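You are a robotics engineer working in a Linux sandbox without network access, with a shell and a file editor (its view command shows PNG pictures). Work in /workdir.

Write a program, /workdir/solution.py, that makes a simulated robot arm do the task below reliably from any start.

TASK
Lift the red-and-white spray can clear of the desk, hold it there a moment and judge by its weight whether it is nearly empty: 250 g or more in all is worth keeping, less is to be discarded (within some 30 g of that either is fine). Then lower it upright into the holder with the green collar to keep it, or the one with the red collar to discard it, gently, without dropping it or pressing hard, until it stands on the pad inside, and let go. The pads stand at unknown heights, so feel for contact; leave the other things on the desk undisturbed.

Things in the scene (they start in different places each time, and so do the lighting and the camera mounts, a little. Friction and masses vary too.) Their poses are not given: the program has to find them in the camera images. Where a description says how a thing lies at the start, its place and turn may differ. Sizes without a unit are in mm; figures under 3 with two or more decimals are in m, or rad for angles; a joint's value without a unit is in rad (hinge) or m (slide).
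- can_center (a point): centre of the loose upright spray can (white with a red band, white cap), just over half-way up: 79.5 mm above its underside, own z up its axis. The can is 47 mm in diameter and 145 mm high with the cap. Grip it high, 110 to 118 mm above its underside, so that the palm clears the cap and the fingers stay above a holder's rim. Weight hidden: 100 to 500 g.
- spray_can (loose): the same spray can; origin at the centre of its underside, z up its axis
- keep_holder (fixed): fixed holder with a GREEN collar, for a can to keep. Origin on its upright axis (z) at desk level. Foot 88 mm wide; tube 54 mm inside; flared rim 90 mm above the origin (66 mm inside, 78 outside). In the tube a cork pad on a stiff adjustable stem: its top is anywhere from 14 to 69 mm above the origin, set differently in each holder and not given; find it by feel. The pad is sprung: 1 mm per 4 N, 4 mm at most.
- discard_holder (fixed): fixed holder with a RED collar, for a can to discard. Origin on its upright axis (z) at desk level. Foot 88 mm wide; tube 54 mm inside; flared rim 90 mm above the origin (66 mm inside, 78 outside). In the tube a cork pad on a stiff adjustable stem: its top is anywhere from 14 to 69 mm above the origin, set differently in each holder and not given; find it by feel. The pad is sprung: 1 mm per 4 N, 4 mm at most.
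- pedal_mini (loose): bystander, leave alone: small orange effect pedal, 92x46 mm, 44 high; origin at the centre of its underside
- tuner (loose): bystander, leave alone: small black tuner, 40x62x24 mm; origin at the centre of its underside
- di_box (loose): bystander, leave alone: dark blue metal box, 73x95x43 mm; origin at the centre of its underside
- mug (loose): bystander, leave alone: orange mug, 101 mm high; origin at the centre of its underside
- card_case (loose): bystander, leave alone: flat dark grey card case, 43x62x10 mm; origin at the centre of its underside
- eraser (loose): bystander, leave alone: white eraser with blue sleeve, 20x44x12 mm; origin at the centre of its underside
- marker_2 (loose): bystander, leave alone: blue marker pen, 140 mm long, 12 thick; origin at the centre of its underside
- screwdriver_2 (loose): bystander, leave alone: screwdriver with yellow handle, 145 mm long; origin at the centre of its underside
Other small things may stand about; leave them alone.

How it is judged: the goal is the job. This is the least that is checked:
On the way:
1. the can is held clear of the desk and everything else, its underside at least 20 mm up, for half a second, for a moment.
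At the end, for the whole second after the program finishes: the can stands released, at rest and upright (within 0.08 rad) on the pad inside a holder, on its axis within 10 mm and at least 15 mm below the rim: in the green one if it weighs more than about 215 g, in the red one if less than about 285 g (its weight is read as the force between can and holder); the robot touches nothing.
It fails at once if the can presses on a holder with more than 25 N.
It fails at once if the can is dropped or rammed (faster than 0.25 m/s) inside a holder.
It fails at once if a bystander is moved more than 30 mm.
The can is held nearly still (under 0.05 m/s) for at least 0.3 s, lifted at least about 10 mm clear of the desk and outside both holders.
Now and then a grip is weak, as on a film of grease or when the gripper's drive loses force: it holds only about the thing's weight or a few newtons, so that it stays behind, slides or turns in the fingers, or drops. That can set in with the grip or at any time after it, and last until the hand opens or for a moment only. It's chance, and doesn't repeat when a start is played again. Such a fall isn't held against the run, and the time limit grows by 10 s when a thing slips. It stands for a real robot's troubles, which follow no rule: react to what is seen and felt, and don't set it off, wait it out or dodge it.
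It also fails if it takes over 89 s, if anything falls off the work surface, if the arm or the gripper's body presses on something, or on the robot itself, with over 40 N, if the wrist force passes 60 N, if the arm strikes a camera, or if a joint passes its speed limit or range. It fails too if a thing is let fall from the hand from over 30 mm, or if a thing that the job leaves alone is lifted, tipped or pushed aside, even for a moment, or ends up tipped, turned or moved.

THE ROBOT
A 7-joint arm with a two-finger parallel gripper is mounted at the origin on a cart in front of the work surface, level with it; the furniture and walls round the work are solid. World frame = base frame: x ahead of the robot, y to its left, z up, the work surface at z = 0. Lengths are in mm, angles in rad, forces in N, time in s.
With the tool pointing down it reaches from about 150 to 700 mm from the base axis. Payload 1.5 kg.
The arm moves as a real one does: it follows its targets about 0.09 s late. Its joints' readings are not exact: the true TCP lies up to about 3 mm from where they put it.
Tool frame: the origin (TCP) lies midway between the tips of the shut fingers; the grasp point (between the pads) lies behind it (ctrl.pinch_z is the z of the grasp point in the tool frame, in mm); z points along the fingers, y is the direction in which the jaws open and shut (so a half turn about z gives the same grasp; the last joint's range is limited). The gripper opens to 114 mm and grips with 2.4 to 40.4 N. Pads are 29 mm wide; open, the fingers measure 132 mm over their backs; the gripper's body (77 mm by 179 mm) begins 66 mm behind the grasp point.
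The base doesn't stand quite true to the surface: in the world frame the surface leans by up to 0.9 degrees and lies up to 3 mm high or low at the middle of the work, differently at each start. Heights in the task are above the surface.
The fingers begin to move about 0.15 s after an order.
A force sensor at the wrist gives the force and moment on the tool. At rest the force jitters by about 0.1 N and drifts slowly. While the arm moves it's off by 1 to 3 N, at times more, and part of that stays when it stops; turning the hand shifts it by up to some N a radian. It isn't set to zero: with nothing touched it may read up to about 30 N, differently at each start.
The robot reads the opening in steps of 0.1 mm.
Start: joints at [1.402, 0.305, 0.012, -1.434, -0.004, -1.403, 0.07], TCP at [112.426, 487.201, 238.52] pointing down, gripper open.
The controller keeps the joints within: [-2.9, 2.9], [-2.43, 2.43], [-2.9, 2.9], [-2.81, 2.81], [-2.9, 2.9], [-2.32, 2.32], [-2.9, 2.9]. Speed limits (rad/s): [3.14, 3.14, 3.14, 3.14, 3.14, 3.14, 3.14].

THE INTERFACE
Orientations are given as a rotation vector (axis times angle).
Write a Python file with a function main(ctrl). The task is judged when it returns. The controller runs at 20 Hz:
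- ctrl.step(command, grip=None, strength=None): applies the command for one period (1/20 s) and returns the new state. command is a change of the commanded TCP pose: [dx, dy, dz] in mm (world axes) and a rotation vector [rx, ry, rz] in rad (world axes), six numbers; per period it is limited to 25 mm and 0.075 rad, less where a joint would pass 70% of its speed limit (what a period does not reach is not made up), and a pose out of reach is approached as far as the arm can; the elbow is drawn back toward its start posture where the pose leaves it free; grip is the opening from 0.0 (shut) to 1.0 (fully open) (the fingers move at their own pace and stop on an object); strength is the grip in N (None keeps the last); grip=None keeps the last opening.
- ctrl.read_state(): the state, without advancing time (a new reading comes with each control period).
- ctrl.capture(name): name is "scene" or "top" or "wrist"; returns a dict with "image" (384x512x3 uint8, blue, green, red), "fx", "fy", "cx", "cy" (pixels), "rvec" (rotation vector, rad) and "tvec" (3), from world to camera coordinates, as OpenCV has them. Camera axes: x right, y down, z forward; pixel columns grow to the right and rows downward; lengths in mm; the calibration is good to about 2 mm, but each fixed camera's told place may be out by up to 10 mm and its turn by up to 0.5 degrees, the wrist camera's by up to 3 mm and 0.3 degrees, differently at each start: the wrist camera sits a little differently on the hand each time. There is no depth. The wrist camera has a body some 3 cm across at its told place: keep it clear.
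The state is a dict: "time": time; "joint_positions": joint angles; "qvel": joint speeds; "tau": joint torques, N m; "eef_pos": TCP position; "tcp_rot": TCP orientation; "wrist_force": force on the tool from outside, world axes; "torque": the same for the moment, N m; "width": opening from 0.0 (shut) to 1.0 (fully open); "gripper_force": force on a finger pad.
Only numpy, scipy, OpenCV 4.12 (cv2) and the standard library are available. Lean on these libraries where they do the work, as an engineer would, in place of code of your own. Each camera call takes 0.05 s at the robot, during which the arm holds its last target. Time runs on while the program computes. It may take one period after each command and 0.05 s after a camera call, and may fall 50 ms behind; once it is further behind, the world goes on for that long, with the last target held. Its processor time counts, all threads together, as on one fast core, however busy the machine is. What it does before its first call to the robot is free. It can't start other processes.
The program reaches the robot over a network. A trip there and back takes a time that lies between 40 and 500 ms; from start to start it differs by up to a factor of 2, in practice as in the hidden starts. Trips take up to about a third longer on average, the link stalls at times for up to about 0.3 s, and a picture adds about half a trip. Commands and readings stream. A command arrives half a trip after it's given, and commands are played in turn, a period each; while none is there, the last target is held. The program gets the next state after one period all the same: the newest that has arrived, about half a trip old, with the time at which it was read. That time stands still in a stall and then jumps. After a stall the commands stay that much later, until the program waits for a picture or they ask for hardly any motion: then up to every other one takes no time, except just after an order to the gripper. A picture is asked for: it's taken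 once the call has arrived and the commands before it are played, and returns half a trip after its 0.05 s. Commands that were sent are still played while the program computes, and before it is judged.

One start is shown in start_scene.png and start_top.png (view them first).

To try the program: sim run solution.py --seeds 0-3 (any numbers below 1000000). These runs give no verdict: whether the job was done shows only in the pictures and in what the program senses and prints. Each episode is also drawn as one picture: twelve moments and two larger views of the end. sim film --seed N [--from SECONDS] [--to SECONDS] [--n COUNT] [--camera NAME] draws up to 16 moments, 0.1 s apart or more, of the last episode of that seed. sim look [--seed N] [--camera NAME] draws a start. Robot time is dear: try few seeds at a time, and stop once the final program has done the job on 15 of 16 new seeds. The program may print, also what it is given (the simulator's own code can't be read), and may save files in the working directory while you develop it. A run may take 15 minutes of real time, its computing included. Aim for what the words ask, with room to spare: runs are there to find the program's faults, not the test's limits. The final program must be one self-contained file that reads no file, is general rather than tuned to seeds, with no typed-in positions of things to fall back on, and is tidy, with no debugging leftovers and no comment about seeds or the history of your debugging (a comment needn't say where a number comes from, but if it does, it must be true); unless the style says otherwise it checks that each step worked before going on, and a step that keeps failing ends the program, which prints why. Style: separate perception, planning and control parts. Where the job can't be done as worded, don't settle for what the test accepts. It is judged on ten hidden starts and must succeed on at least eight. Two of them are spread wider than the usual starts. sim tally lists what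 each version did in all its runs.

View /workdir/start_scene.png

View /workdir/start_top.png

```bash
cd /workdir; ls -la; sim --help; sim run --help; sim look --help; sim film --help; nproc; python3 -c "import cv2,scipy;print(cv2.__version__,scipy.__version__)"
```

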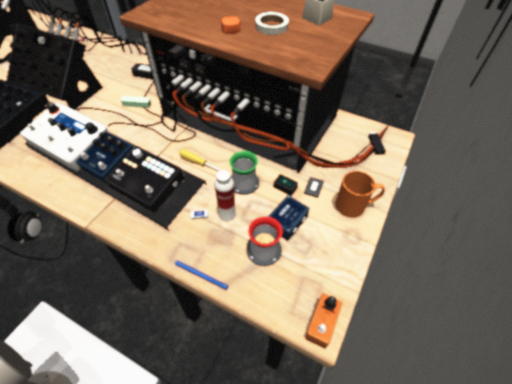

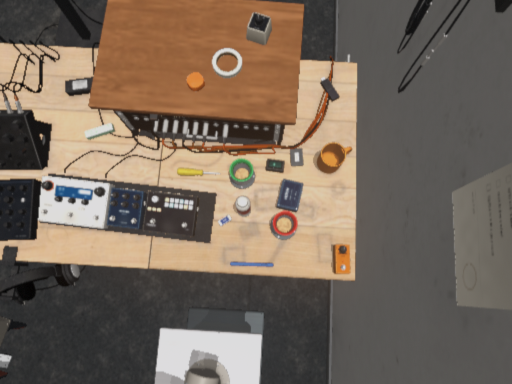

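```text
total 548
drwxr-xr-x  3 agent agent   4096 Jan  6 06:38 .
drwxr-xr-x 23 root  root    4096 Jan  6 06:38 ..
drwxr-xr-x  2 agent agent   4096 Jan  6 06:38 pics
-rw-r--r--  1 agent agent 318161 Jan  1  1970 start_scene.png
-rw-r--r--  1 agent agent 226244 Jan  1  1970 start_top.png
usage: sim [-h] {run,look,film,tally} ...

positional arguments:
  {run,look,film,tally}

options:
  -h, --help            show this help message and exit
usage: sim run [-h] [--seeds SEEDS] [--film] program

positional arguments:
  program

options:
  -h, --help     show this help message and exit
  --seeds SEEDS
  --film
usage: sim look [-h] [--seed SEED] [--camera CAMERA]

options:
  -h, --help       show this help message and exit
  --seed SEED
  --camera CAMERA
usage: sim film [-h] [--seed SEED] [--from START] [--to STOP] [--n N]
                [--camera CAMERA]

options:
  -h, --help       show this help message and exit
  --seed SEED
  --from START
  --to STOP
  --n N
  --camera CAMERA
4
4.12.0 1.16.1
```

```bash
cd /workdir; for s in 0 1 2 3 4 5; do sim look --seed $s; done; sim look --seed 0 --camera wrist; ls pics; sim tally
```

```text
picture: /workdir/pics/look_1.png
picture: /workdir/pics/look_2.png
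picture: /workdir/pics/look_3.png
picture: /workdir/pics/look_4.png
picture: /workdir/pics/look_5.png
picture: /workdir/pics/look_6.png
picture: /workdir/pics/look_7.png
look_1.png
look_2.png
look_3.png
look_4.png
look_5.png
look_6.png
look_7.png
no runs yet
```

```bash
cd /workdir; python3 -c "
import cv2,numpy as np
ims=[cv2.imread(f'pics/look_{i}.png') for i in range(1,8)]
print([i.shape for i in ims])
cv2.imwrite('m.png',np.vstack([np.hstack(ims[0:2]),np.hstack(ims[2:4]),np.hstack(ims[4:6])]))
"
```

View /workdir/m.png

View /workdir/pics/look_7.png

```text
[(384, 512, 3), (384, 512, 3), (384, 512, 3), (384, 512, 3), (384, 512, 3), (384, 512, 3), (384, 512, 3)]
```

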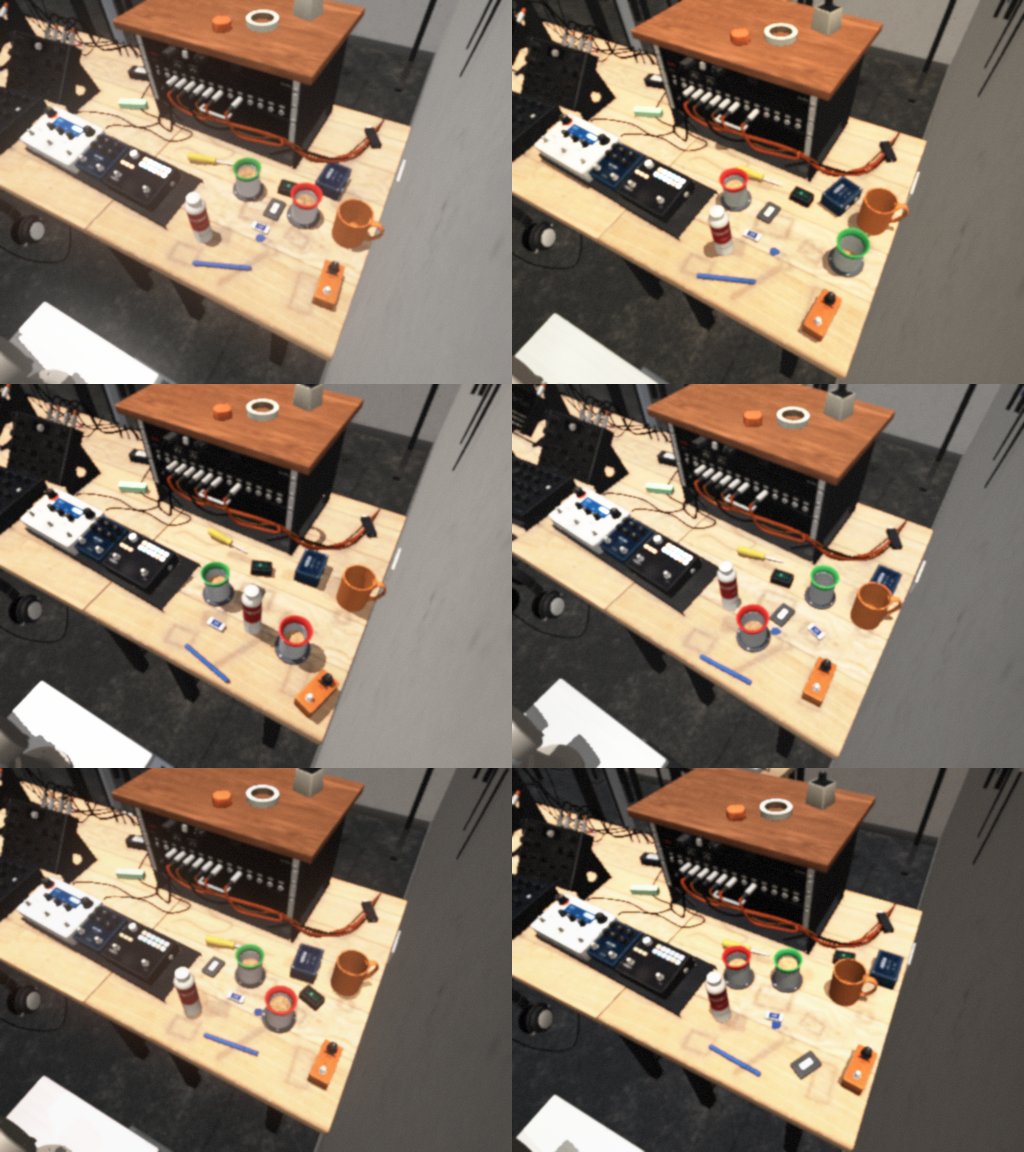

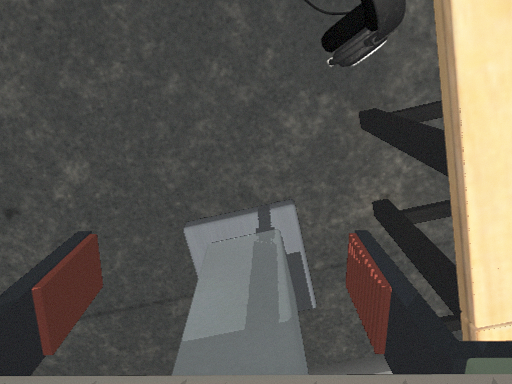

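```bash
cd /workdir; mkdir -p d; cat > probe.py <<'E'
import numpy as np, cv2, pickle, time
def main(ctrl):
    s=ctrl.read_state(); print(s); print(ctrl.pinch_z, [a for a in dir(ctrl) if not a.startswith('_')])
    out={}
    for n in ['scene','top','wrist']:
        c=ctrl.capture(n); out[n]=c
        R=cv2.Rodrigues(np.array(c['rvec'],float))[0]
        print(n,{k:v for k,v in c.items() if k!='image'}, 'pos',-R.T@np.array(c['tvec']).ravel(),'\n',R, ctrl.read_state()['time'])
    out['s']=s
    pickle.dump(out,open('d/p_%d.pkl'%int(time.time()*1000),'wb'))
E
sim run probe.py --seeds 0; ls d
```

```text
seed 0: ran (3.35 s)
  peaks (forces smoothed over 0.04 s; joint_speed as a share of its limit): {'wrist_N': 0.46, 'joint_speed': 0.0}
  printed:
    {'time': 0.0, 'joint_positions': array([ 1.40094050e+00,  3.09348015e-01,  1.46013459e-02, -1.43872917e+00,
            8.97154262e-04, -1.40283790e+00,  6.84732670e-02]), 'qvel': array([-0.00015967, -0.00216253, -0.00438185,  0.00011756, -0.00617501,
            0.00535272, -0.00052394]), 'tau': array([ -0.09855642, -15.43447001,  -0.55663281,   8.27629715,
            -0.37548498,  -0.32392796,   0.07295868]), 'eef_pos': array([109.92294058, 486.04986728, 234.28322447]), 'tcp_rot': array([ 2.45447854,  1.95707072, -0.01640412]), 'wrist_force': array([ 2.50137975,  4.69886716, -7.86366278]), 'torque': array([ 0.12307007, -0.15669235, -0.05751845]), 'gripper_force': 0.0, 'width': 1.0002363445378153}
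    -11.5 ['Unreachable', 'capture', 'pinch_z', 'read_state', 'step']
    scene {'fx': 331.2963028105863, 'fy': 331.2963028105863, 'cx': 256.8344756124563, 'cy': 190.7014676709732, 'rvec': array([ 2.14414677, -1.33109674,  0.4219609 ]), 'tvec': array([-400.40571026,  412.15512066,  623.58721914])} pos [ 137.19626908 -406.61137371  731.36992739] 
     [[ 0.45353643 -0.89063541 -0.03276083]
     [-0.70910601 -0.33834139 -0.61862248]
     [ 0.53988274  0.30379873 -0.78500507]] 0.4917
    top {'fx': 416.1703855137854, 'fy': 416.1703855137854, 'cx': 257.47529099058266, 'cy': 185.87355411319982, 'rvec': array([ 2.0987313 , -2.11546308,  0.21596863]), 'tvec': array([-117.45904727,  621.53723686, 1264.4065533 ])} pos [ 342.03715457 -130.23620497 1365.60543805] 
     [[-0.00713954 -0.99994591 -0.00756304]
     [-0.97778881  0.00856526 -0.20941746]
     [ 0.20947092  0.00589991 -0.97779708]] 1.175
    wrist {'fx': 386.3732917410902, 'fy': 386.3732917410902, 'cx': 255.19670313122788, 'cy': 189.647136929802, 'rvec': array([-2.83545867,  0.31808364,  0.05205824]), 'tvec': array([-14.36151145, 441.0981947 , 545.57942561])} pos [144.04695092 560.75540492 396.52822322] 
     [[ 0.97501146 -0.22212107 -0.00385932]
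     [-0.21176261 -0.93451311  0.28608012]
     [-0.067151   -0.27811414 -0.95819793]] 1.8333
1 run
p_1799217606727.pkl
```

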